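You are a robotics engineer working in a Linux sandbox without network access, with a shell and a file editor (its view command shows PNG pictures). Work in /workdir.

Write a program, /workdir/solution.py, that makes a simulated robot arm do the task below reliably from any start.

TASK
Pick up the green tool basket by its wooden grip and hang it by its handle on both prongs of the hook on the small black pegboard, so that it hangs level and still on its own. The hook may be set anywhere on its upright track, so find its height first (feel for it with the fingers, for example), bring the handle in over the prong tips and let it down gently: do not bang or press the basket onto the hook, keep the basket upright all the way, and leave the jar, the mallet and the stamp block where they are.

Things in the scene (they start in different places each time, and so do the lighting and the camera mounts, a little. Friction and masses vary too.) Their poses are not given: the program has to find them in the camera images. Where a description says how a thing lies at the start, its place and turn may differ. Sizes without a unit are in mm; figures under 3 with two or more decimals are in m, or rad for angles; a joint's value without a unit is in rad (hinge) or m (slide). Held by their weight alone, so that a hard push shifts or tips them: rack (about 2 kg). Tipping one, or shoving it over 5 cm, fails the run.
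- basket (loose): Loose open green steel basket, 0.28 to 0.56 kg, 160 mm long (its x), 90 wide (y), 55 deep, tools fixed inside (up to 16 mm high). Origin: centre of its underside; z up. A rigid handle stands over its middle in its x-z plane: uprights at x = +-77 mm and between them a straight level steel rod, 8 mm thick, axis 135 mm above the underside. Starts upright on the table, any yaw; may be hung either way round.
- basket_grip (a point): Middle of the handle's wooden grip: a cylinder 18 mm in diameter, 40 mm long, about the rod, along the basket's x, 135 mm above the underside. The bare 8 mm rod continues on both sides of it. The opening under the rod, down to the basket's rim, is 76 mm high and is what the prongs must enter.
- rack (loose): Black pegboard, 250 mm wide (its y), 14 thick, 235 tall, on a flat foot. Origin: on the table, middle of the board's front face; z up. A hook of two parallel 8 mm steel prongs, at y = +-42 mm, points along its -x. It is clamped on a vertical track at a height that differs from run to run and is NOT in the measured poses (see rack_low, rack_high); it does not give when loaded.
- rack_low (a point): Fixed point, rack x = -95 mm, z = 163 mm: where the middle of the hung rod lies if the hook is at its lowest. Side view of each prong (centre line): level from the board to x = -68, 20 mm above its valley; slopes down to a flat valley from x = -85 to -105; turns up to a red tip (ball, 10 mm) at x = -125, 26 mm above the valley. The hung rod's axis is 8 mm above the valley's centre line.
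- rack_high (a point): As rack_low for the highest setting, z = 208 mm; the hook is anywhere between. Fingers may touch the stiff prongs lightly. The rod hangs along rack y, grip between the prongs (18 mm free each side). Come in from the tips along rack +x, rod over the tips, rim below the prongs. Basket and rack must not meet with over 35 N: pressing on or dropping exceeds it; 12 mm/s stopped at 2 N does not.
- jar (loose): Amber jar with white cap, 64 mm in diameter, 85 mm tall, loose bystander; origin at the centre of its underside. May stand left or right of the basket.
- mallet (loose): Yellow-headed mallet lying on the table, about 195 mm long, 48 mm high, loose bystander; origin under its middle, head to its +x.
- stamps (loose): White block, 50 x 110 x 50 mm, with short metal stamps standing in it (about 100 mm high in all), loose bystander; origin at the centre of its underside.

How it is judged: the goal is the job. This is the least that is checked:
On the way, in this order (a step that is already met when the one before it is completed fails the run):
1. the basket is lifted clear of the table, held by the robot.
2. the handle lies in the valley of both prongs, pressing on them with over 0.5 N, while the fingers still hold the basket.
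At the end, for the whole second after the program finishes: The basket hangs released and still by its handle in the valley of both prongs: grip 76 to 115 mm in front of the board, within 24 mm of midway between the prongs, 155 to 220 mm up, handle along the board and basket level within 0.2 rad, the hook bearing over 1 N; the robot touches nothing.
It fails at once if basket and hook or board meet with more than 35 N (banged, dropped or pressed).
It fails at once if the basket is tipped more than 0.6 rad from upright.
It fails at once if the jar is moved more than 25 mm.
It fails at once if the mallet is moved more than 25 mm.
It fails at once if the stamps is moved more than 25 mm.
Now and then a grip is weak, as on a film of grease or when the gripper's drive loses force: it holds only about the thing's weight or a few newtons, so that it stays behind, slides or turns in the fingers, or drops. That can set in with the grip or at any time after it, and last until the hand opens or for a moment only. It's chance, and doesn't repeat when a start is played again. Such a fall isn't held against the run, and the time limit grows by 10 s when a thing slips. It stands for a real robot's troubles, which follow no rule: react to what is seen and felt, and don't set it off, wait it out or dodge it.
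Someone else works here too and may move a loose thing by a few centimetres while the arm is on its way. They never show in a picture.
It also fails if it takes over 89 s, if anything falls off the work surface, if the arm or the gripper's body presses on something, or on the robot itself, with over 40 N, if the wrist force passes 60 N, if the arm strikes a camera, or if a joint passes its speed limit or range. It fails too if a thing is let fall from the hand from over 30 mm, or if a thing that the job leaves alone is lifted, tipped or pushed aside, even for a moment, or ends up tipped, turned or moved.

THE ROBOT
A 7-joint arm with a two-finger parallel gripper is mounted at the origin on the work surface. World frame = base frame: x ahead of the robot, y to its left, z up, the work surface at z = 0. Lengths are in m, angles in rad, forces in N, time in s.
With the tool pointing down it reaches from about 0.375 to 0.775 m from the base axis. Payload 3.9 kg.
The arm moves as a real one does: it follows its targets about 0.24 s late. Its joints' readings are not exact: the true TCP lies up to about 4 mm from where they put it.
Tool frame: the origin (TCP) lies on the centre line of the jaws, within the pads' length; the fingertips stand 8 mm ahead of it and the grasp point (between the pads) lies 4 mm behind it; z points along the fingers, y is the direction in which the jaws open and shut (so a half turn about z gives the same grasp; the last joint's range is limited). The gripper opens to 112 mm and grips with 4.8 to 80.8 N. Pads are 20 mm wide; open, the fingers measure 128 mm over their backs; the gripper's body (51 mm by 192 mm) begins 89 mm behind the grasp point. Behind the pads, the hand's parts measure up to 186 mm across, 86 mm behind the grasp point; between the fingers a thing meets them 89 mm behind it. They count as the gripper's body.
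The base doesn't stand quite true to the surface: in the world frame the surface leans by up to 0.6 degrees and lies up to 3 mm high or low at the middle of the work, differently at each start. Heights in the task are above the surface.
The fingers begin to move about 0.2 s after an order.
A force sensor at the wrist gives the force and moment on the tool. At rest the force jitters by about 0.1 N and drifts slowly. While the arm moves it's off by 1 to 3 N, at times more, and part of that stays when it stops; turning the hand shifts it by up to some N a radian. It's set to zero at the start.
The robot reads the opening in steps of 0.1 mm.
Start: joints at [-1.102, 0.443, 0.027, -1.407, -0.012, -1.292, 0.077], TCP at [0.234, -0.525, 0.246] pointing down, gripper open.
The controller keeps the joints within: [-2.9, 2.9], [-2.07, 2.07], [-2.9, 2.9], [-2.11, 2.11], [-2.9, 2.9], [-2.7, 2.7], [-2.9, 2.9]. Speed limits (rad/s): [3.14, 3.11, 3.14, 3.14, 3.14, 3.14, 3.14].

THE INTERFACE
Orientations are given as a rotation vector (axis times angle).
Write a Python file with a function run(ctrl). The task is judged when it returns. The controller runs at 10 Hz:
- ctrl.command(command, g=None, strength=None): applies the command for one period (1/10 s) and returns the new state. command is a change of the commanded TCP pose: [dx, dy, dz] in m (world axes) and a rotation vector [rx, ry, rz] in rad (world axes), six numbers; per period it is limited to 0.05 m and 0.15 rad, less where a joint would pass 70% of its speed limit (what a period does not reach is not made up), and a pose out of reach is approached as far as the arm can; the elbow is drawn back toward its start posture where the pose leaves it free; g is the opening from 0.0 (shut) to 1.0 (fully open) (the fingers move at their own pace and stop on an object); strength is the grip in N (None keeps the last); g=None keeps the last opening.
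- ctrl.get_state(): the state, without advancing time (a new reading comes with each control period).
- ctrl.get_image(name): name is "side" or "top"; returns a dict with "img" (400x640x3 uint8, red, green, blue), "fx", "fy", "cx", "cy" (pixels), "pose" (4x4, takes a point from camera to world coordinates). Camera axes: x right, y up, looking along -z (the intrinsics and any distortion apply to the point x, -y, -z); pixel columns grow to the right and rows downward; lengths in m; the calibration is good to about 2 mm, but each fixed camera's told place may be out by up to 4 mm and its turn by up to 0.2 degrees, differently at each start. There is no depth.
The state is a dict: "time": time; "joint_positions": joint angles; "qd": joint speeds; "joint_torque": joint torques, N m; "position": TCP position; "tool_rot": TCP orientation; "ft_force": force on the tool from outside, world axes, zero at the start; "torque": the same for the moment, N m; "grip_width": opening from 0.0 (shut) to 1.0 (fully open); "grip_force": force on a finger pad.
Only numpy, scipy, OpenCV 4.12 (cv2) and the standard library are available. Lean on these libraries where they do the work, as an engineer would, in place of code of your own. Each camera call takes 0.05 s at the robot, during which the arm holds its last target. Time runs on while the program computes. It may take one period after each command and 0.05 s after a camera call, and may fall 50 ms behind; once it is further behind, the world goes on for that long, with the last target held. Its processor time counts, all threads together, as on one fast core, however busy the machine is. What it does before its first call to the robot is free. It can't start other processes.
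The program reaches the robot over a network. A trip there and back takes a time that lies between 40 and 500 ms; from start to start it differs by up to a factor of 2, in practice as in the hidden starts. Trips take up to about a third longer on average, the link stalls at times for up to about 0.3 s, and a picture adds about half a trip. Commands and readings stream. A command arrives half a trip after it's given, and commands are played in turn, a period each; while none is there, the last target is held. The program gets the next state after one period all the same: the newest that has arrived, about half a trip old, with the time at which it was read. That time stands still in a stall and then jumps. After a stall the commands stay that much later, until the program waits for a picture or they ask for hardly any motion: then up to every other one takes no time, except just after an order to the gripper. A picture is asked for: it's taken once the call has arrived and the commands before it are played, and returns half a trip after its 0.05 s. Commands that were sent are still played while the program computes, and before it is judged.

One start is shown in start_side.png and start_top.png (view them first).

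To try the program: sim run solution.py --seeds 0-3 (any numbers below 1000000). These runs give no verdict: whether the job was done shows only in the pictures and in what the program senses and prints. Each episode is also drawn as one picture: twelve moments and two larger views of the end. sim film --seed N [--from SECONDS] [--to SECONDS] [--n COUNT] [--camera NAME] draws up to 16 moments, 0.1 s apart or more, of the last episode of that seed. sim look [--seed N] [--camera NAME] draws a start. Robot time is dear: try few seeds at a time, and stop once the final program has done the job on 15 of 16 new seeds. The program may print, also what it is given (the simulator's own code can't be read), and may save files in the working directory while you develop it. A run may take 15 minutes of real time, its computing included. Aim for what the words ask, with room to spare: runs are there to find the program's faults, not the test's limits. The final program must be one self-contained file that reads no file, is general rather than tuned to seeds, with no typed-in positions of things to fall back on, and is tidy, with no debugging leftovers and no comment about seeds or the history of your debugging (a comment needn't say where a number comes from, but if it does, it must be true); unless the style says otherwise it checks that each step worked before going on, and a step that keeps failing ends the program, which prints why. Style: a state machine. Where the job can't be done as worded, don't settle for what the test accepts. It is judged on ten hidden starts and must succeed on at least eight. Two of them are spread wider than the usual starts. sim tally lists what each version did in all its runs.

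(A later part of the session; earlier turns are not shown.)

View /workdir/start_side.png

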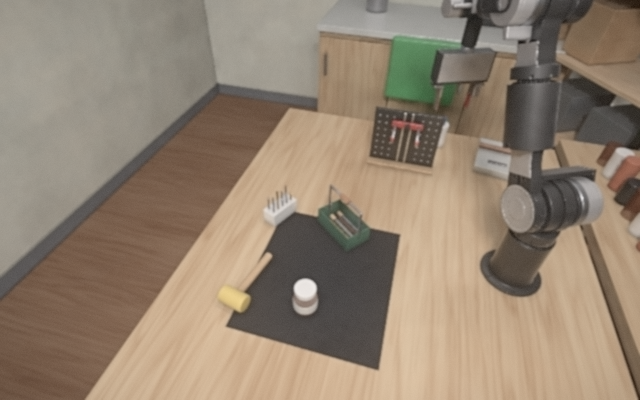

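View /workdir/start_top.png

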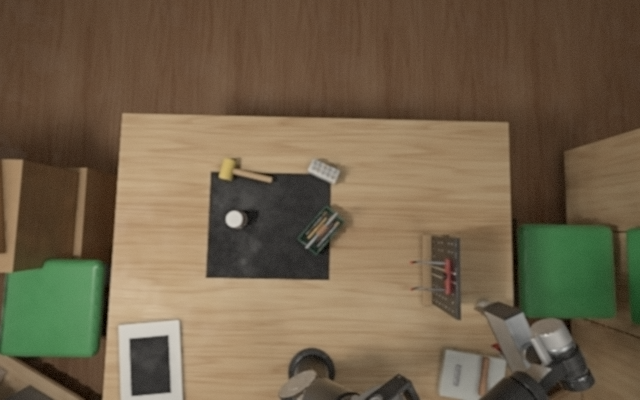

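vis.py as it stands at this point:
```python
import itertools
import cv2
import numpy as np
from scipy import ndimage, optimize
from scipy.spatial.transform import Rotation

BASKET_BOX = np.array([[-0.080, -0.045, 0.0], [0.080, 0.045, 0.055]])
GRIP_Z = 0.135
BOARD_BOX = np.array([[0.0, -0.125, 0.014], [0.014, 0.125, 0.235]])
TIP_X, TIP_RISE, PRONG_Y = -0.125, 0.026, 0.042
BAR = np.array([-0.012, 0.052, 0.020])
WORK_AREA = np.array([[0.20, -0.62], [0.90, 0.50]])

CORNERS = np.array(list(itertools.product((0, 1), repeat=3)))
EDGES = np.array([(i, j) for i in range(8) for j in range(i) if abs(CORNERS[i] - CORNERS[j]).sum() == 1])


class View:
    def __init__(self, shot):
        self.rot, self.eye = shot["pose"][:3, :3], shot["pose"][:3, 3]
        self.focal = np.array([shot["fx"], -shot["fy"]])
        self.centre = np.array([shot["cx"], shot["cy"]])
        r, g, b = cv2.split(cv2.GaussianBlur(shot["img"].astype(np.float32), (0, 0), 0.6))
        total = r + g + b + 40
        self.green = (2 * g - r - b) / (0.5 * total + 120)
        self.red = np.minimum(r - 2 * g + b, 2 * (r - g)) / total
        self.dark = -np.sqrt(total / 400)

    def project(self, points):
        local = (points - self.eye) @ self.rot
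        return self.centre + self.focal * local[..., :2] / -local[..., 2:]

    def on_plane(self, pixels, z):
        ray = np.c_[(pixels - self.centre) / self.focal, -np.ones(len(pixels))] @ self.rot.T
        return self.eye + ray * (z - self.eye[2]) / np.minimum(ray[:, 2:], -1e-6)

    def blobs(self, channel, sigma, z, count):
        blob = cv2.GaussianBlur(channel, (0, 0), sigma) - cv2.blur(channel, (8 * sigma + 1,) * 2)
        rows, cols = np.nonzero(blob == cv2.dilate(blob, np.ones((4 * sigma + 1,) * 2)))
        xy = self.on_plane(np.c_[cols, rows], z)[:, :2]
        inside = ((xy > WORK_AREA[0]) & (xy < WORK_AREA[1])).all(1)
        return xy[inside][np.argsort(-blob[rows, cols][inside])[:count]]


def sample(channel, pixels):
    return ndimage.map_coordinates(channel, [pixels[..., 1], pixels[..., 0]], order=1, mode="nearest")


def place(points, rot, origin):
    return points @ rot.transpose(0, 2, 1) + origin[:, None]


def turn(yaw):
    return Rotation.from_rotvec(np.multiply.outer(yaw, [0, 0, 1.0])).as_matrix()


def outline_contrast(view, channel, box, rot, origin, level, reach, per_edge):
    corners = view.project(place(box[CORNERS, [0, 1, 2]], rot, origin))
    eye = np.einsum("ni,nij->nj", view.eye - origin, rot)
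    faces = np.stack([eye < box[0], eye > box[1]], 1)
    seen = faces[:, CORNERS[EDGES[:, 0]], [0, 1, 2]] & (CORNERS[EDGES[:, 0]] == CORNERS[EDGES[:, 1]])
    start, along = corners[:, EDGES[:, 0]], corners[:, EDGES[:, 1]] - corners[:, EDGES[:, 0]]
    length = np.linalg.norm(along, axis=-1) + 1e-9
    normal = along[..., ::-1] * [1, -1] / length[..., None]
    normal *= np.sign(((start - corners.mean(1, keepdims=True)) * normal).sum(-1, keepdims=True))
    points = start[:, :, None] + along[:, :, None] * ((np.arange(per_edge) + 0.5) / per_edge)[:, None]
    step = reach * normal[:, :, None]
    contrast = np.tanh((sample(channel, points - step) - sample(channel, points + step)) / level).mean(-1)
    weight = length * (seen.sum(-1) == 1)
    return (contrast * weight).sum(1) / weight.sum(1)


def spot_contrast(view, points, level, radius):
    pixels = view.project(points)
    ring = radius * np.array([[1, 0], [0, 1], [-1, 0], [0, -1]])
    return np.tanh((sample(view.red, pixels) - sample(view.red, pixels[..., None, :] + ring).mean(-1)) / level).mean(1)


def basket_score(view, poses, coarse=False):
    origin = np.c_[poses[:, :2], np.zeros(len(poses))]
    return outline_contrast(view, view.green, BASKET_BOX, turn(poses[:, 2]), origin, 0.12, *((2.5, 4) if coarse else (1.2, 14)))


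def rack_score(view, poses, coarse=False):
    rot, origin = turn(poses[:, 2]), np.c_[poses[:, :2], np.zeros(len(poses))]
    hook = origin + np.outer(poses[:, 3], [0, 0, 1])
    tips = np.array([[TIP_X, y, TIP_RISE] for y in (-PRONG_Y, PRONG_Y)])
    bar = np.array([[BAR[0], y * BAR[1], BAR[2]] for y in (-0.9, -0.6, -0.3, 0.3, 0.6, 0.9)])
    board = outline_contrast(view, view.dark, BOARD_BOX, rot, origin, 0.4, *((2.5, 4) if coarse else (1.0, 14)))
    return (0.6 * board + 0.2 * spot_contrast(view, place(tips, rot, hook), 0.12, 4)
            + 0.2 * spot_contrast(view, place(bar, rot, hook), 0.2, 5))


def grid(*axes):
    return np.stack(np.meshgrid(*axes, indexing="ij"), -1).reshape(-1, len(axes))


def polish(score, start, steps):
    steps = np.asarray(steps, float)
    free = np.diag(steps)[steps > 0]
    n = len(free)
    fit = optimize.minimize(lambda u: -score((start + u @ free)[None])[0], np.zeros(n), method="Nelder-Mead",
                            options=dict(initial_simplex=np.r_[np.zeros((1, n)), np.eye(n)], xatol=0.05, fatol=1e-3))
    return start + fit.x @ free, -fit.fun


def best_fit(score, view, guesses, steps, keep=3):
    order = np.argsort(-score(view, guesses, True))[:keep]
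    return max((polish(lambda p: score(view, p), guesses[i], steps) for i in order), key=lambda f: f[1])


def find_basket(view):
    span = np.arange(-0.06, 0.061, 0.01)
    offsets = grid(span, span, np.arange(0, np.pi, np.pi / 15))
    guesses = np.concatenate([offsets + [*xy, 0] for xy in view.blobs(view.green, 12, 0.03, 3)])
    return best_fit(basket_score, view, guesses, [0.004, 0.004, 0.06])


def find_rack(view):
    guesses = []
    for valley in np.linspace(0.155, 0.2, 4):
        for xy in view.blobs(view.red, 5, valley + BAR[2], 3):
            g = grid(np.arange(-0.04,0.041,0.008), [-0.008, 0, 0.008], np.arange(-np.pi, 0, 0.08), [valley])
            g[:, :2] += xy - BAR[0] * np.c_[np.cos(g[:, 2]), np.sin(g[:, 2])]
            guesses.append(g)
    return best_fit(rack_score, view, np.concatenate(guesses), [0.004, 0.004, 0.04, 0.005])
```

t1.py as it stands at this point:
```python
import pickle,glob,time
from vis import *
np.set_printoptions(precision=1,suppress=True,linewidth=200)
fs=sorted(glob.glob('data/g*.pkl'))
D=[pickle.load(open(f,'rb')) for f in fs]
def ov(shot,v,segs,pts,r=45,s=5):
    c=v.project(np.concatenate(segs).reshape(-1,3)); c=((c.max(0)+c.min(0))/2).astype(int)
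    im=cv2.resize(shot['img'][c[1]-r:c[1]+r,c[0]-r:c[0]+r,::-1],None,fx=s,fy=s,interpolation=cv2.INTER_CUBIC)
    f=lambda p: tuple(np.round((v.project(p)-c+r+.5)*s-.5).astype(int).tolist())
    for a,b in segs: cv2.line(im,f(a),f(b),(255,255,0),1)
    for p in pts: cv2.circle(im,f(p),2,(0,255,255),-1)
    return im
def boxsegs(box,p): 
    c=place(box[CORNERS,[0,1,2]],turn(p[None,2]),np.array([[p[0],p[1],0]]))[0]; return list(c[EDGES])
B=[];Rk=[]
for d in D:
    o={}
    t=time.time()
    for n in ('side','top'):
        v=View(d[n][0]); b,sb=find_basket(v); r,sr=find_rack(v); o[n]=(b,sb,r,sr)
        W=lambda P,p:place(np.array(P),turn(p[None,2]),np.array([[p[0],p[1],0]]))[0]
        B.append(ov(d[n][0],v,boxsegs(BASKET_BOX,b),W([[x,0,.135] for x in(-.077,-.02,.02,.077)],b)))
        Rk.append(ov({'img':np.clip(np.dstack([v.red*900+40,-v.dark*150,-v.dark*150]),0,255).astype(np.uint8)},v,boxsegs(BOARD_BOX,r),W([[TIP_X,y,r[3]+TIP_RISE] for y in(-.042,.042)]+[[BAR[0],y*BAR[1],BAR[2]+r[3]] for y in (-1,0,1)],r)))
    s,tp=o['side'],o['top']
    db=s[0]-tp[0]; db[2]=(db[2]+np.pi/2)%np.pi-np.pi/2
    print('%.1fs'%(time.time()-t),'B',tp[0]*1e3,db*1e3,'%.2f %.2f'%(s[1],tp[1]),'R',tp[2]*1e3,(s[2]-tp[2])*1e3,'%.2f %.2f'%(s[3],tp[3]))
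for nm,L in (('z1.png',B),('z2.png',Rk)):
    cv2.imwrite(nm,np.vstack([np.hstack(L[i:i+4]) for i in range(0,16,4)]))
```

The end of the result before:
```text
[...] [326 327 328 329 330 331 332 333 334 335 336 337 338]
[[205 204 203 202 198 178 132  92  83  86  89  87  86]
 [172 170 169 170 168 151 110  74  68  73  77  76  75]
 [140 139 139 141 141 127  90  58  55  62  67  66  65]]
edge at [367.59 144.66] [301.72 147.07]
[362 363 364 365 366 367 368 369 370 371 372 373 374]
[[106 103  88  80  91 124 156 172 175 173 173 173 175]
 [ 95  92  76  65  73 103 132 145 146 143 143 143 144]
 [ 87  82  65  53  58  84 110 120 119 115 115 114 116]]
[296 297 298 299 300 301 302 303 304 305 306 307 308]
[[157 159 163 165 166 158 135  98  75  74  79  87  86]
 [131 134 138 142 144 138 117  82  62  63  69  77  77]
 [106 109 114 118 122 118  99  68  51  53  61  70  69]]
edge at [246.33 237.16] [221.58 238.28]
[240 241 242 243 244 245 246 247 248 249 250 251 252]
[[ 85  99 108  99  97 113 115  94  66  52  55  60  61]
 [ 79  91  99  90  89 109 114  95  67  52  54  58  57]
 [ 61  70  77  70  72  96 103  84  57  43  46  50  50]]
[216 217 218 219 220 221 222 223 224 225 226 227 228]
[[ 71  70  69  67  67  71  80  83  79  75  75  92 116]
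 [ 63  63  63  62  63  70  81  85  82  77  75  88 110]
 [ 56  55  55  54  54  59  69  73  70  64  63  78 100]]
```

```bash
cd /workdir; cat > t3.py <<'E'
import pickle,glob,time
from vis import *
import vis
np.set_printoptions(precision=1,suppress=True,linewidth=220)
fs=sorted(glob.glob('data/g*.pkl'))
D=[pickle.load(open(f,'rb')) for f in fs]
W=lambda P,p:place(np.array(P),turn(p[None,2]),np.array([[p[0],p[1],0]]))[0]
for d in D:
    out={}
    for n in ('side','top'):
        v=View(d[n][0]); r,_=find_rack(v)
        im=d[n][0]['img'].astype(np.float32)
        lum=-im.sum(2)/400
        def sc(P):
            box=BOARD_BOX+np.array([[0,-P[0,3],P[0,4]],[0,P[0,3],0]])
            return outline_contrast(v,lum,box,turn(P[:,2]),np.c_[P[:,:2],[0]],0.8,0.8,30)
        p,s=polish(sc,np.r_[r[:3],0,0],[.003,.003,.02,.002,.003])
        c=cv2.GaussianBlur(im[...,0]-2*im[...,1]+im[...,2],(0,0),0.8)
        T=[]
        for y in (-.042,.042):
            hh=r[3] if n=='side' else out['side'][2]
            u=v.project(W([[TIP_X,y,hh+TIP_RISE]],r))[0]
            g=grid(np.arange(-3,3,.1),np.arange(-3,3,.1))+u
            T.append(g[np.argmax(sample(c,g))])
        out[n]=(p,s,r[3],np.array(T),v,c)
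    ps,pt=out['side'][0],out['top'][0]
    # tips in the rack frame, from each camera's own board fit
    def loc(n,p):
        v=out[n][4]; R=turn(p[None,2])[0]; o=np.array([p[0],p[1],0])
        res=[]
        for u in out[n][3]:
            a=(v.on_plane(u[None],0)[0]-o)@R; e=(v.eye-o)@R
            if n=='side': t=(TIP_X-e[0])/(a[0]-e[0])
            else: t=(hz-e[2])/(a[2]-e[2])
            res.append(e+t*(a-e))
        return np.array(res)
    ts=loc('side',np.r_[ps[:2],pt[2]]); hz=ts[:,2].mean(); tt=loc('top',pt)
    def bar(n,p):
        v,c=out[n][4:]; 
        g=np.arange(-.03,.03,.0005); ys=np.r_[-.045:-.015:.005,.02:.05:.005]
        f=[sample(c,v.project(W([[-.008+(t if n=='top' else 0),y,hz-.006+(t if n=='side' else 0)] for y in ys],p))).mean() for t in g]
        return g[np.argmax(f)]*1e3
    print((ps-pt)[:3]*1e3,'shape',ps[3:]*1e3,pt[3:]*1e3,'tips side',ts[:,1:].ravel()*1e3,'top',tt[:,:2].ravel()*1e3,'h old %.0f new %.0f'%(out['side'][2]*1e3,(hz-TIP_RISE)*1e3),'bar dz %.1f dx %.1f'%(bar('side',np.r_[ps[:2],pt[2]]),bar('top',pt)))
E
python3 t3.py
```

```text
[ 0.3 -1.  29. ] shape [-2.9  7.4] [-2.5  2.2] tips side [-39.6 198.2  41.  199.4] top [-122.6  -42.  -123.4   40.6] h old 170 new 173 bar dz 2.5 dx 3.5
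[-0.5 10.3 12.9] shape [-4.1  4.3] [-2.2  2.6] tips side [-43.2 207.1  41.  208.6] top [-122.6  -41.2 -124.7   41.6] h old 182 new 182 bar dz 3.0 dx 4.5
[ 6.8  6.5 -6.6] shape [-4.6  7.2] [-3.1  5.2] tips side [-42.1 194.3  40.7 193.8] top [-122.6  -42.3 -121.    41.3] h old 169 new 168 bar dz 2.0 dx 4.0
[-6.6  9.7  7.9] shape [-5.2  7.6] [-2.2 -8.1] tips side [-42.  224.5  40.9 225. ] top [-126.7  -43.1 -123.9   39.6] h old 195 new 199 bar dz 1.0 dx 1.5
[ 1.8 16.1  4.1] shape [-4.6  5.5] [-2.2  2.1] tips side [-41.4 210.9  40.  212.6] top [-125.3  -41.4 -125.7   43.2] h old 185 new 186 bar dz 1.0 dx 2.5
[ -1.8   8.  -13.7] shape [-3.3  8. ] [-2.3  9. ] tips side [-42.3 191.   41.4 191. ] top [-122.7  -41.7 -125.3   43. ] h old 161 new 165 bar dz 1.0 dx 3.5
[ 0.5  9.7 -0.1] shape [-4.5  7.9] [-2.8 -0.8] tips side [-44.2 190.1  41.3 191.1] top [-124.   -40.3 -122.3   40.7] h old 162 new 165 bar dz -1.0 dx 3.0
[4.6 8.4 7. ] shape [-5.1  8.6] [-3.5  6.6] tips side [-42.4 213.9  39.  213.2] top [-123.3  -40.9 -123.2   39.9] h old 186 new 188 bar dz 6.5 dx 6.0
[-0.4  1.2  4. ] shape [-3.3  6.6] [-1.9  7.4] tips side [-42.5 229.3  41.4 230.3] top [-124.2  -43.  -124.4   41.3] h old 203 new 204 bar dz 4.5 dx 4.0
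[  2.3   6.3 -10.3] shape [-3.7  4.7] [-3.3 -0.3] tips side [-42.2 197.7  42.8 199.7] top [-122.6  -41.3 -123.7   42.9] h old 172 new 173 bar dz 3.0 dx 4.0
[-2.4 11.5 15. ] shape [-3.1  4.1] [-1.4  2.7] tips side [-43.  214.5  40.  212.9] top [-124.3  -42.9 -125.7   41. ] h old 187 new 188 bar dz 2.0 dx 2.5
[-2.7 -1.4 -1. ] shape [-3.3  6.2] [-2.5  2.4] tips side [-41.9 226.   40.9 224.1] top [-121.7  -43.4 -123.5   41.9] h old 201 new 199 bar dz 5.0 dx 5.0
```

```bash
cd /workdir; python3 - <<'E'
s=open('vis.py').read()
s=s.replace("BOARD_BOX = np.array([[0.0, -0.125, 0.014]","BOARD_BOX = np.array([[0.0, -0.125, 0.016]")
s=s.replace("BAR = np.array([-0.012, 0.052, 0.020])","BAR = np.array([-0.007, 0.052, 0.022])")
s=s.replace("""        self.green = (2 * g - r - b) / (0.5 * total + 120)
""","""        self.green = (2 * g - r - b) / 255
""")
s=s.replace("self.dark = -np.sqrt(total / 400)","light = (total / 400) ** 2\n        self.dark = -light / cv2.blur(light, (15, 15))")
s=s.replace("origin, level, reach, per_edge):","origin, grow, level, reach, per_edge):")
s=s.replace("    step = reach * normal","    points = points + grow[:, None, None, None] * normal[:, :, None]\n    step = reach * normal")
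s=s.replace("origin, 0.12, *((2.5, 4) if coarse else (1.2, 14)))","origin, poses[:, 3], *((0.03, 2.5, 4) if coarse else (0.06, 1.2, 14)))")
s=s.replace("rot, origin, 0.4, *((2.5, 4) if coarse else (1.0, 14)))","rot, origin, poses[:, 4], *((0.8, 2.5, 4) if coarse else (1.0, 1.0, 14)))")
s=s.replace("np.pi / 15))","np.pi / 15), [1.0])").replace("[*xy, 0]","[*xy, 0, 0]").replace("[0.004, 0.004, 0.06]","[0.004, 0.004, 0.06, 0.5]")
s=s.replace("0.08), [valley])","0.08), [valley], [-0.5])").replace("0.04, 0.005])","0.04, 0.005, 0.4])")
open('vis.py','w').write(s)
s=open('t1.py').read()
s=s.replace("{'img':np.clip(np.dstack([v.red*900+40,-v.dark*150,-v.dark*150]),0,255).astype(np.uint8)}","d[n][0]").replace("precision=1","precision=0")
open('t1.py','w').write(s)
E
python3 t1.py
```

View /workdir/z1.png

View /workdir/z2.png

```text
0.7s B [ 471.  279. 1221.  985.] [   3.  -12.   34. -204.] 0.62 0.55 R [  632.  -320. -1300.   185.   -72.] [   1.   -4.   38.  -16. -375.] 0.40 0.32
0.7s B [ 423.   98. 1707. 1177.] [  -1.    1.   -2. -630.] 0.55 0.42 R [  482.  -456. -1785.   189.  -132.] [   1.    9.  -11.   -8. -212.] 0.33 0.32
0.7s B [ 493.   88. 2142. 1236.] [    7.    -1.   -38. -1001.] 0.27 0.41 R [  390.  -361. -1854.   182.  -228.] [   8.    4.  -23.  -14. -353.] 0.37 0.35
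0.7s B [  771.   291.   349. -4521.] [ -92. -111. 1253. 4571.] 0.62 0.31 R [  572.  -320. -1865.   205.   150.] [  -4.    5.   -3.  -11. -687.] 0.44 0.28
0.7s B [ 532.  356. 2475.  713.] [ -0.   1. -10.  61.] 0.59 0.34 R [  406.  -435. -1813.   195.   -20.] [   3.   13.  -16.  -12. -431.] 0.39 0.36
0.7s B [ 501.  116. 1806. 1456.] [   0.    1.   -7. -532.] 0.66 0.47 R [  527.  -399. -1528.   171.  -315.] [  -1.    5.  -24.  -10. -172.] 0.44 0.36
0.7s B [ 437.  143. 2861. 1251.] [   1.   -3.    3. -841.] 0.80 0.50 R [  434.  -288. -1701.   180.  -100.] [   2.    5.   -8.  -20. -437.] 0.48 0.28
0.7s B [ 500.  192. 1585. 1393.] [   2.   -2.    5. -514.] 0.48 0.55 R [  555.  -422. -1820.   201.  -364.] [   6.    5.   -5.  -16. -291.] 0.41 0.40
0.7s B [456. 295.  55. 800.] [   5.   -4.   -1. -258.] 0.62 0.41 R [  505.  -272. -1641.   215.  -131.] [   1.   -1.  -17.  -11. -187.] 0.51 0.31
0.7s B [ 504.  391. 2817.  603.] [    5.     3.    14. -2746.] 0.37 0.34 R [  534.  -337. -1730.   186.    -7.] [   4.    4.  -20.  -16. -289.] 0.37 0.32
0.7s B [  682.   331.   234. -2033.] [-123.   -4. -544. 1323.] 0.69 0.30 R [  466.  -394. -1407.   197.    63.] [   -4.    23.    14.    -3. -1567.] 0.32 0.27
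0.6s B [ 480.   24. 1354. 1211.] [  -2.   -8.   22. -906.] 0.32 0.39 R [  492.  -305. -1401.   211.  -100.] [  -2.   -3.   10.  -13. -340.] 0.41 0.34
```

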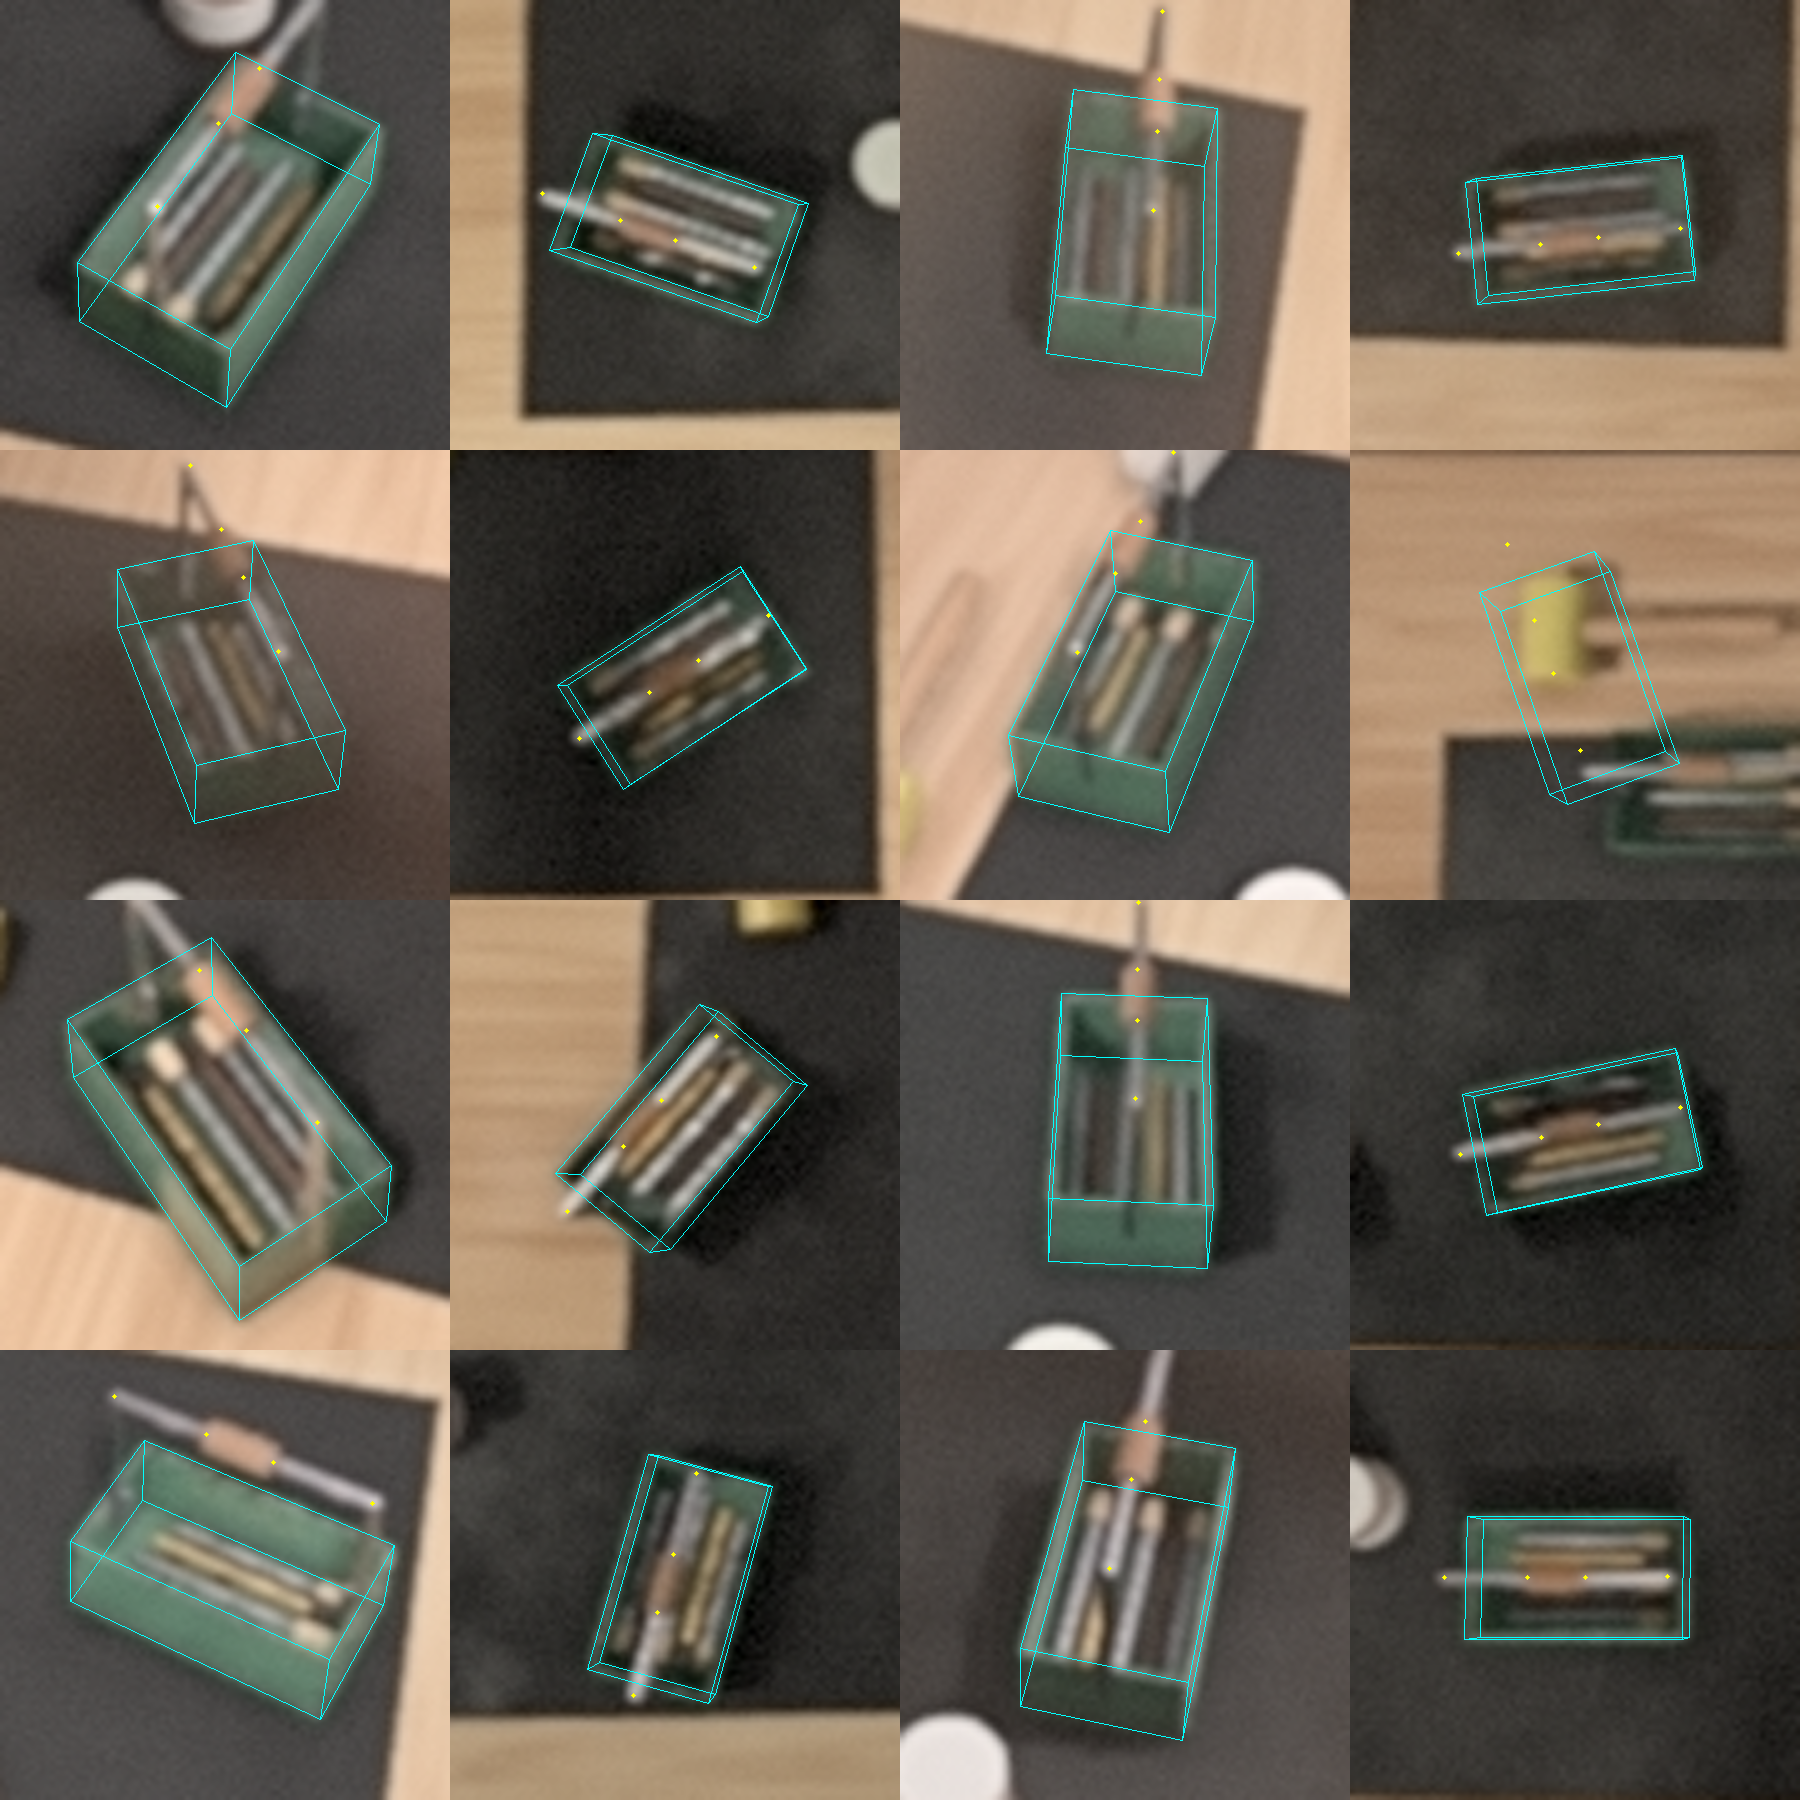

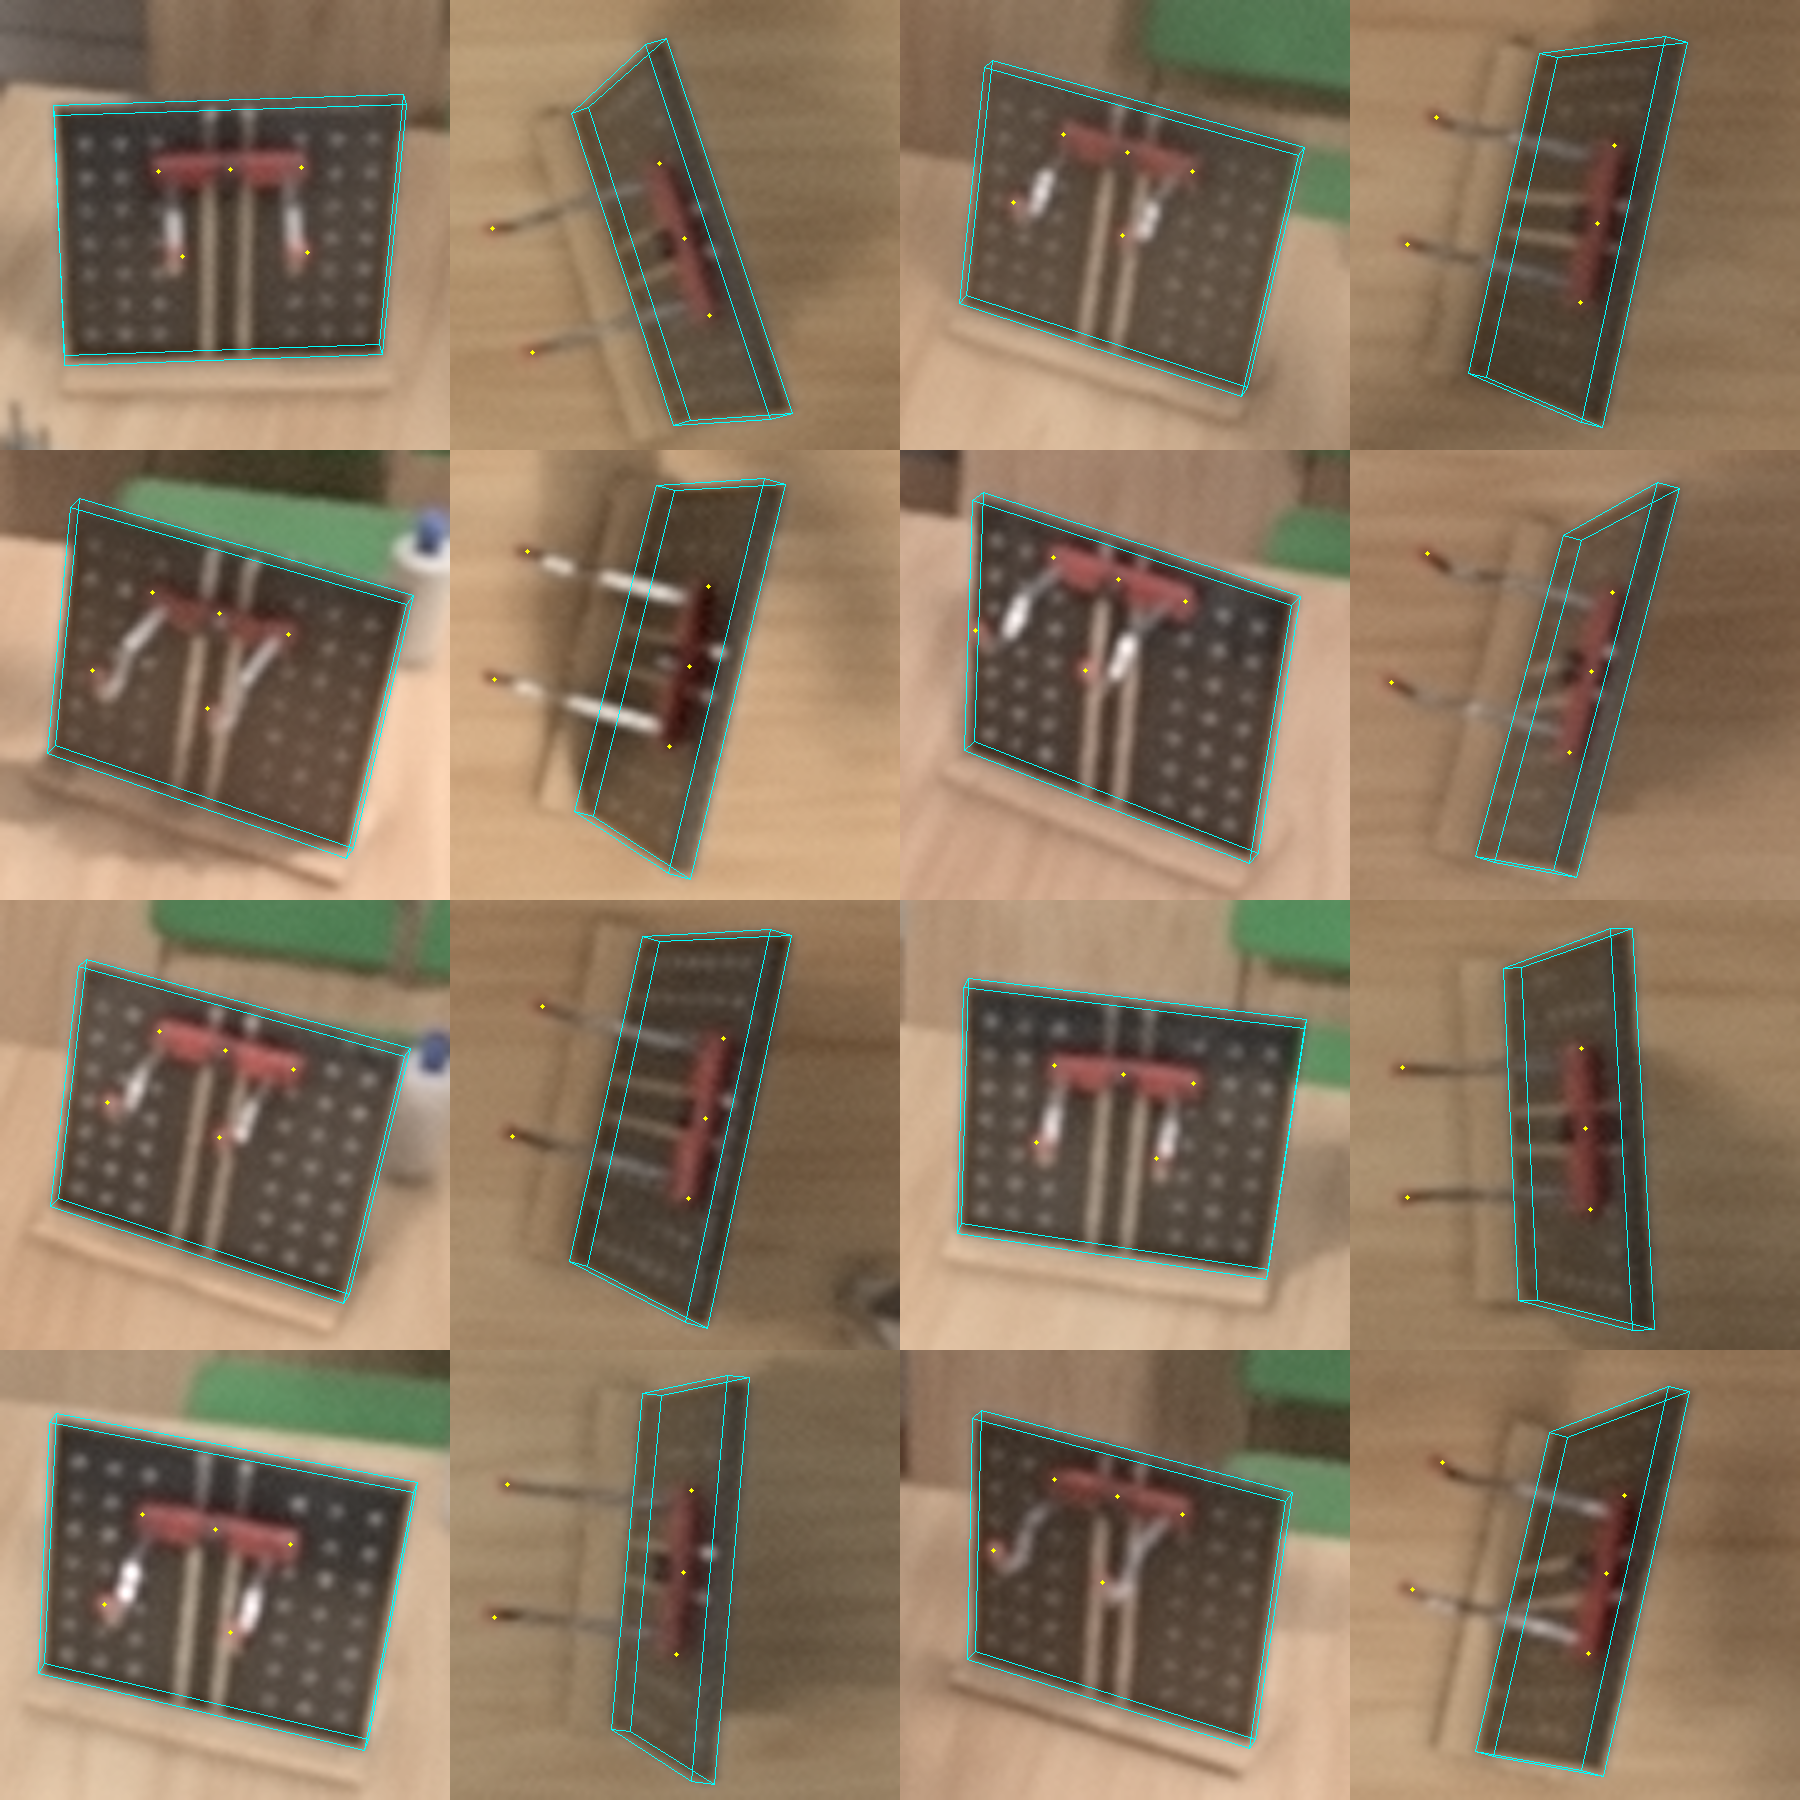

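```bash
cd /workdir; python3 - <<'E'
s=open('vis.py').read()
s=s.replace("self.green = (2 * g - r - b) / 255","yellow = np.maximum(np.minimum(r, g) - b - 0.09 * total, 0)\n        self.green = np.minimum(2 * g - r - b, np.maximum(2 * g - r - b - 3 * yellow, 0)) / 255")
s=s[:s.index("def basket_score")]+'''
def basket_score(view, poses, coarse=False):
    """poses: rows of x, y, yaw, z, outline growth in pixels."""
    origin = poses[:, [0, 1, 3]]
    settings = (0.03, 2.5, 4) if coarse else (0.06, 1.2, 14)
    outline = outline_contrast(view, view.green, BASKET_BOX, turn(poses[:, 2]), origin, poses[:, 4], *settings)
    return outline - 0.02 * (poses[:, 4] - 0.8) ** 2


def rack_score(view, poses, coarse=False):
    """poses: rows of x, y, yaw, valley height, outline growth in pixels."""
    rot, hook = turn(poses[:, 2]), poses[:, [0, 1, 3]]
    tips = np.array([[TIP_X, y, TIP_RISE] for y in (-PRONG_Y, PRONG_Y)])
    bar = np.array([[BAR[0], y * BAR[1], BAR[2]] for y in (-0.9, -0.6, -0.3, 0.3, 0.6, 0.9)])
    settings = (0.8, 2.5, 4) if coarse else (1.0, 1.0, 14)
    board = outline_contrast(view, view.dark, BOARD_BOX, rot, hook * [1, 1, 0], poses[:, 4], *settings)
    return (0.6 * board + 0.2 * spot_contrast(view, place(tips, rot, hook), 0.12, 4)
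            + 0.2 * spot_contrast(view, place(bar, rot, hook), 0.2, 5) - 0.05 * (poses[:, 4] + 0.3) ** 2)


def grid(*axes):
    return np.stack(np.meshgrid(*axes, indexing="ij"), -1).reshape(-1, len(axes))


def span(half, step):
    return np.arange(-half, half + step / 2, step)


def polish(score, start, steps):
    steps = np.asarray(steps, float)
    free = np.diag(steps)[steps > 0]
    n = len(free)
    fit = optimize.minimize(lambda u: -score((start + u @ free)[None])[0], np.zeros(n), method="Nelder-Mead",
                            options=dict(initial_simplex=np.r_[np.zeros((1, n)), np.eye(n)], xatol=0.05, fatol=1e-3))
    return start + fit.x @ free, -fit.fun


def best_fit(score, guesses, steps, keep=3):
    order = np.argsort(-score(guesses, True))[:keep]
    return max((polish(score, guesses[i], steps) for i in order), key=lambda f: f[1])


class Sighting:
    def __init__(self, score, views, fits):
        self.score = score
        weights = {}
        for name, fit in fits.items():
            point = np.array([*fit[:2], 0.1])
            ray = point - views[name].eye
            weights[name] = ((np.eye(3) - np.outer(ray, ray) / (ray @ ray)) / (ray @ ray))[:2, :2]
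        self.pose = fits["top"].copy()
        self.pose[:2] = np.linalg.solve(sum(weights.values()), sum(weights[n] @ fits[n][:2] for n in fits))
        self.bias = {name: fit - self.pose for name, fit in fits.items()}

    def joint(self, views):
        return lambda poses, coarse=False: np.mean(
            [self.score(view, poses + self.bias[name], coarse) for name, view in views.items()], 0)

    def follow(self, views):
        score = self.joint(views)
        guesses = self.pose + grid(span(0.072, 0.008), span(0.072, 0.008), span(0.4, 0.1), [0], [0])
        steps = [0.003, 0.003, 0.03, 0, 0]
        return max(best_fit(score, guesses, steps), polish(score, self.pose, steps), key=lambda f: f[1])


def find_basket(views):
    side, top = (partial(basket_score, views[name]) for name in ("side", "top"))
    offsets = grid(span(0.06, 0.01), span(0.06, 0.01), np.arange(0, np.pi, np.pi / 15), [0], [0.8])
    guesses = np.concatenate([offsets + [*xy, 0, 0, 0] for xy in views["side"].blobs(views["side"].green, 12, 0.03, 3)])
    steps = [0.004, 0.004, 0.06, 0, 0.5]
    in_side, side_quality = best_fit(side, guesses, steps)
    in_top, top_quality = best_fit(top, in_side + grid(span(0.012, 0.004), span(0.016, 0.004), [0], [0], [0]), steps)
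    s = Sighting(basket_score, views, dict(side=in_side, top=in_top))
    s.q = side_quality, top_quality
    return s


def find_rack(views):
    side, top = (partial(rack_score, views[name]) for name in ("side", "top"))
    guesses = []
    for valley in (0.16, 0.178, 0.196):
        for xy in views["top"].blobs(views["top"].red, 5, valley + BAR[2], 3):
            g = grid(span(0.024, 0.008), span(0.008, 0.008), np.arange(-np.pi, 0, 0.08), [valley], [-0.3])
            g[:, :2] += xy - BAR[0] * np.c_[np.cos(g[:, 2]), np.sin(g[:, 2])]
            guesses.append(g)
    in_top, _ = best_fit(top, np.concatenate(guesses), [0.004, 0.004, 0.04, 0.005, 0.4])
    guesses = in_top * [1, 1, 1, 0, 1] + grid(span(0.012, 0.004), span(0.021, 0.007), [0], np.arange(0.15, 0.206, 0.005), [0])
    in_side, side_quality = best_fit(side, guesses, [0.003, 0.005, 0, 0.004, 0.4])
    in_top[3] = in_side[3]
    in_top, top_quality = polish(top, in_top, [0.002, 0.002, 0.02, 0, 0.3])
    s = Sighting(rack_score, views, dict(side=in_side, top=in_top))
    s.q = side_quality, top_quality
    return s
'''
s=s.replace("import itertools\n","import itertools\nfrom functools import partial\n")
open('vis.py','w').write(s)
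E
cat > t4.py <<'E'
import pickle,glob,time
from vis import *
np.set_printoptions(precision=0,suppress=True,linewidth=200)
for f in sorted(glob.glob('data/g*.pkl')):
    d=pickle.load(open(f,'rb')); t=time.time()
    V={n:View(d[n][0]) for n in('side','top')}
    b=find_basket(V); r=find_rack(V); t1=time.time()
    V={n:View(d[n][1]) for n in('side','top')}
    fb=b.follow(V); fr=r.follow(V)
    print('%.2f %.2f'%(t1-t,time.time()-t1),b.pose*1e3,(b.bias['side']-b.bias['top'])*1e3,'%.2f %.2f'%b.q,(fb[0]-b.pose)[:3]*1e3,'|',r.pose*1e3,(r.bias['side']-r.bias['top'])*1e3,'%.2f %.2f'%r.q,(fr[0]-r.pose)[:3]*1e3)
E
python3 t4.py
cat > exp_tail.py <<'E'

import pickle, os, time
def down(yaw): return Rotation.from_rotvec([0,0,yaw])*Rotation.from_rotvec([np.pi,0,0])
def run(ctrl):
    np.set_printoptions(precision=4,suppress=True,linewidth=200)
    L=[];S=[]
    s=ctrl.get_state(); C=dict(p=s['position'].copy(),R=Rotation.from_rotvec(s['tool_rot']),s=s,tag='')
    def step(p=None,R=None,g=None,f=None):
        p=C['p'] if p is None else p; R=C['R'] if R is None else R
        C['s']=ctrl.command(np.r_[p-C['p'],(R*C['R'].inv()).as_rotvec()],g,f); C['p'],C['R']=np.array(p),R
        L.append((C['tag'],C['p'].copy(),C['s'])); return C['s']
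    def wait(n,**k):
        for _ in range(n): step(**k)
    def move(p,yaw,v=0.25):
        p0,R0=C['p'].copy(),C['R']; rv=(down(yaw)*R0.inv()).as_rotvec(); p=np.array(p)
        n=int(np.ceil(10*max(1.57*np.linalg.norm(p-p0)/v,1.57*np.linalg.norm(rv)/1.2,0.4)))
        for i in range(1,n+1):
            u=(1-np.cos(np.pi*i/n))/2; step(p0+u*(p-p0),Rotation.from_rotvec(rv*u)*R0)
    def look(tag,names=('side','top')):
        sh={n:ctrl.get_image(n) for n in names}; S.append((tag,sh,ctrl.get_state())); return {n:View(x) for n,x in sh.items()}
    V=look('start'); b=find_basket(V); r=find_rack(V); print(b.pose,r.pose)
    hy=r.pose[2]+np.pi/2
    gy=lambda: hy+(b.pose[2]-hy+np.pi/2)%np.pi-np.pi/2
    C['tag']='reach'; move(C['p']+[0,0,0.07],-1.15); move([0.45,-0.2,0.32],gy()/2-0.5); move([*b.pose[:2],0.2],gy()); wait(6)
    p,q=b.follow(look('hover')); print('hover',p-b.pose,q, C['s']['position']-C['p']); 
    if np.linalg.norm((p-b.pose)[:2])>0.004: b.pose=p; move([*b.pose[:2],0.2],gy())
    C['tag']='descend'; move([*b.pose[:2],0.129],gy(),0.1); wait(6)
    p,q=b.follow(look('around')); print('around',p-b.pose,q)
    C['tag']='close'; wait(18,g=0.0,f=10); wait(6,f=45); look('closed')
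    C['tag']='lift'; move([*b.pose[:2],0.25],gy(),0.12); wait(6); look('lifted')
    at=lambda x,z: np.r_[r.pose[:2]+x*np.array([np.cos(r.pose[2]),np.sin(r.pose[2])]),z]
    C['tag']='carry'; move(at(-0.2,0.25),hy,0.2); wait(6)
    p,q=r.follow(look('pre')); print('pre',p-r.pose,q)
    if np.linalg.norm((p-r.pose)[:2])>0.012: r.pose=p; hy=p[2]+np.pi/2
    z=r.pose[3]+0.057-0.006
    move(at(-0.2,z),hy,0.1); wait(5); look('entry')
    C['tag']='insert'; move(at(-0.095,z),hy,0.06); wait(5); look('in')
    C['tag']='lower'; move(at(-0.095,r.pose[3]+0.02),hy,0.03)
    C['tag']='creep'
    F=[]
    for i in range(90):
        F.append(step(C['p']-[0,0,0.0005])['ft_force'])
        if i>12 and F[-1][2]-np.median(np.array(F)[-12:-4,2])>2: break
    C['tag']='rest'; wait(12); look('seated')
    C['tag']='soft'; wait(12,f=5)
    C['tag']='open'; wait(12,g=0.45)
    C['tag']='up'; move(C['p']+[0,0,0.08],hy,0.1)
    for i in range(8): look('end%d'%i,('side',))
    pickle.dump((L,S,b.pose,r.pose,b.bias,r.bias),open('data/e_%d.pkl'%round(b.pose[0]*1e4),'wb')); print('data/e_%d.pkl'%round(b.pose[0]*1e4))
E
cat vis.py exp_tail.py > exp.py; sim run exp.py --seeds 0-2
```

```text
0.38 0.24 [ 473.  273. 1222.    0.  947.] [   3.  -12.   32.    0. -169.] 0.62 0.55 [-0.  0.  6.] | [  633.  -321. -1301.   170.  -202.] [   0.   -4.    2.    0. -194.] 0.40 0.31 [-0.  0.  5.]
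0.37 0.24 [ 422.   99. 1698.    0. 1035.] [  -1.    0.    6.    0. -399.] 0.55 0.42 [-0.  1. -2.] | [  483.  -455. -1784.   181.  -178.] [   1.    9.    0.    0. -160.] 0.32 0.31 [ 0. -0. -0.]
0.34 0.22 [ 497.   88. 2139.    0. 1092.] [   7.   -2.  -36.    0. -589.] 0.26 0.41 [ 0. -0. -2.] | [  393.  -361. -1855.   169.  -364.] [   8.    4.    1.    0. -185.] 0.36 0.33 [-0.  0. -1.]
0.36 0.23 [ 681.  181. 1578.    0.  582.] [  -5.   -3.   26.    0. -227.] 0.62 0.48 [-0. -0. -9.] | [  571.  -320. -1865.   194.  -140.] [  -5.    6.    3.    0. -367.] 0.43 0.27 [-0. -0. -0.]
0.36 0.23 [ 532.  356. 2474.    0.  739.] [-0.  1. -9.  0. 36.] 0.59 0.34 [ 0. -0. -3.] | [  408.  -433. -1819.   184.  -160.] [   3.   14.    3.    0. -257.] 0.39 0.34 [-0. -0. -2.]
0.35 0.23 [ 501.  117. 1808.    0. 1332.] [  -0.    1.   -9.    0. -452.] 0.66 0.46 [-0. -0. -8.] | [  527.  -399. -1524.   161.  -301.] [  -2.    5.   -4.    0. -127.] 0.44 0.35 [-0. -0.  0.]
0.37 0.25 [ 438.  142. 2864.    0. 1149.] [   1.   -3.   -0.    0. -611.] 0.80 0.50 [-0. -0. -4.] | [  435.  -287. -1704.   160.  -165.] [   2.    6.    2.    0. -310.] 0.47 0.26 [-0. -0. -1.]
0.35 0.22 [ 501.  191. 1584.    0. 1189.] [   2.   -1.    5.    0. -324.] 0.48 0.55 [-0.  0.  0.] | [  559.  -421. -1828.   185.  -349.] [   5.    6.    8.    0. -171.] 0.41 0.38 [-0.  0. -2.]
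0.38 0.22 [459. 293.  55.   0. 791.] [   6.   -4.   -2.    0. -134.] 0.62 0.41 [ 0. -0.  2.] | [  505.  -272. -1640.   203.  -225.] [   1.   -1.   -2.    0. -100.] 0.50 0.30 [ 0.  0. -9.]
0.36 0.22 [ 505.  389. 2814.    0.  659.] [   2.   -4.    1.    0. -174.] 0.35 0.34 [-0. -0.  6.] | [  536.  -337. -1734.   173.  -140.] [   3.    6.    4.    0. -264.] 0.37 0.31 [-0.  0. -5.]
0.41 0.23 [ 561.  324. 2815.    0.  718.] [  -5.    7.   21.    0. -930.] 0.66 0.44 [-0.  0. -1.] | [  464.  -392. -1405.   187.  -166.] [  -3.   12.   -2.    0. -226.] 0.29 0.26 [-0.  0.  3.]
0.40 0.23 [ 478.   21. 1362.    0. 1090.] [  -3.   -9.   13.    0. -625.] 0.32 0.39 [-0. -0.  0.] | [  491.  -306. -1397.   198.  -203.] [  -3.   -3.   -2.    0. -180.] 0.41 0.33 [ 0. -0.  1.]
seed 0: ran (38.6 s, 0.77 s of it while the program computed)
  peaks (forces smoothed over 0.04 s; joint_speed as a share of its limit): {'wrist_N': 9.61, 'joint_speed': 0.33}
  printed:
    [0.6804 0.1806 1.5647 0.     0.5865] [ 0.5713 -0.3205 -1.8604  0.1938 -0.1326]
    hover [-0.0001 -0.0007  0.0017  0.      0.    ] 0.45193309601708076 [ 0.0004 -0.0005  0.001 ]
    around [-0.0001 -0.0002 -0.0047  0.      0.    ] 0.410061021559484
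    pre [-0.0004  0.0002 -0.0031  0.      0.    ] 0.2705624138222252
    data/e_6804.pkl
seed 1: ran (38.73 s, 0.77 s of it while the program computed)
  peaks (forces smoothed over 0.04 s; joint_speed as a share of its limit): {'wrist_N': 4.81, 'joint_speed': 0.13}
  printed:
    [0.4729 0.273  1.229  0.     0.9278] [ 0.6327 -0.3215 -1.2989  0.1696 -0.209 ]
    hover [-0.0002  0.0001 -0.0063  0.      0.    ] 0.49190372350618694 [ 0.0005 -0.0011  0.0009]
    around [-0.0008 -0.0004 -0.0128  0.      0.    ] 0.43767985607800663
    pre [-0.0001  0.0005 -0.0008  0.      0.    ] 0.31446778539141007
    data/e_4729.pkl
seed 2: ran (41.53 s, 0.73 s of it while the program computed)
  peaks (forces smoothed over 0.04 s; joint_speed as a share of its limit): {'wrist_N': 6.07, 'joint_speed': 0.17}; upsets: ['basket was moved 19 mm at 7.1 s']
  printed:
    [0.5318 0.3563 2.4723 0.     0.7444] [ 0.4078 -0.433  -1.8188  0.184  -0.1876]
    hover [ 0.017  -0.0091  0.0096  0.      0.    ] 0.4214394634868527 [ 0.0004 -0.0008  0.0009]
    around [-0.0006  0.0008  0.0022  0.      0.    ] 0.3773069727172015
    pre [-0.0002  0.0001 -0.0011  0.      0.    ] 0.2712688742050196
    data/e_5488.pkl
seed 0 drawn, picture: /workdir/pics/film_15_0.png
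seed 1 drawn, picture: /workdir/pics/film_15_1.png
seed 2 drawn, picture: /workdir/pics/film_15_2.png
3 run
```

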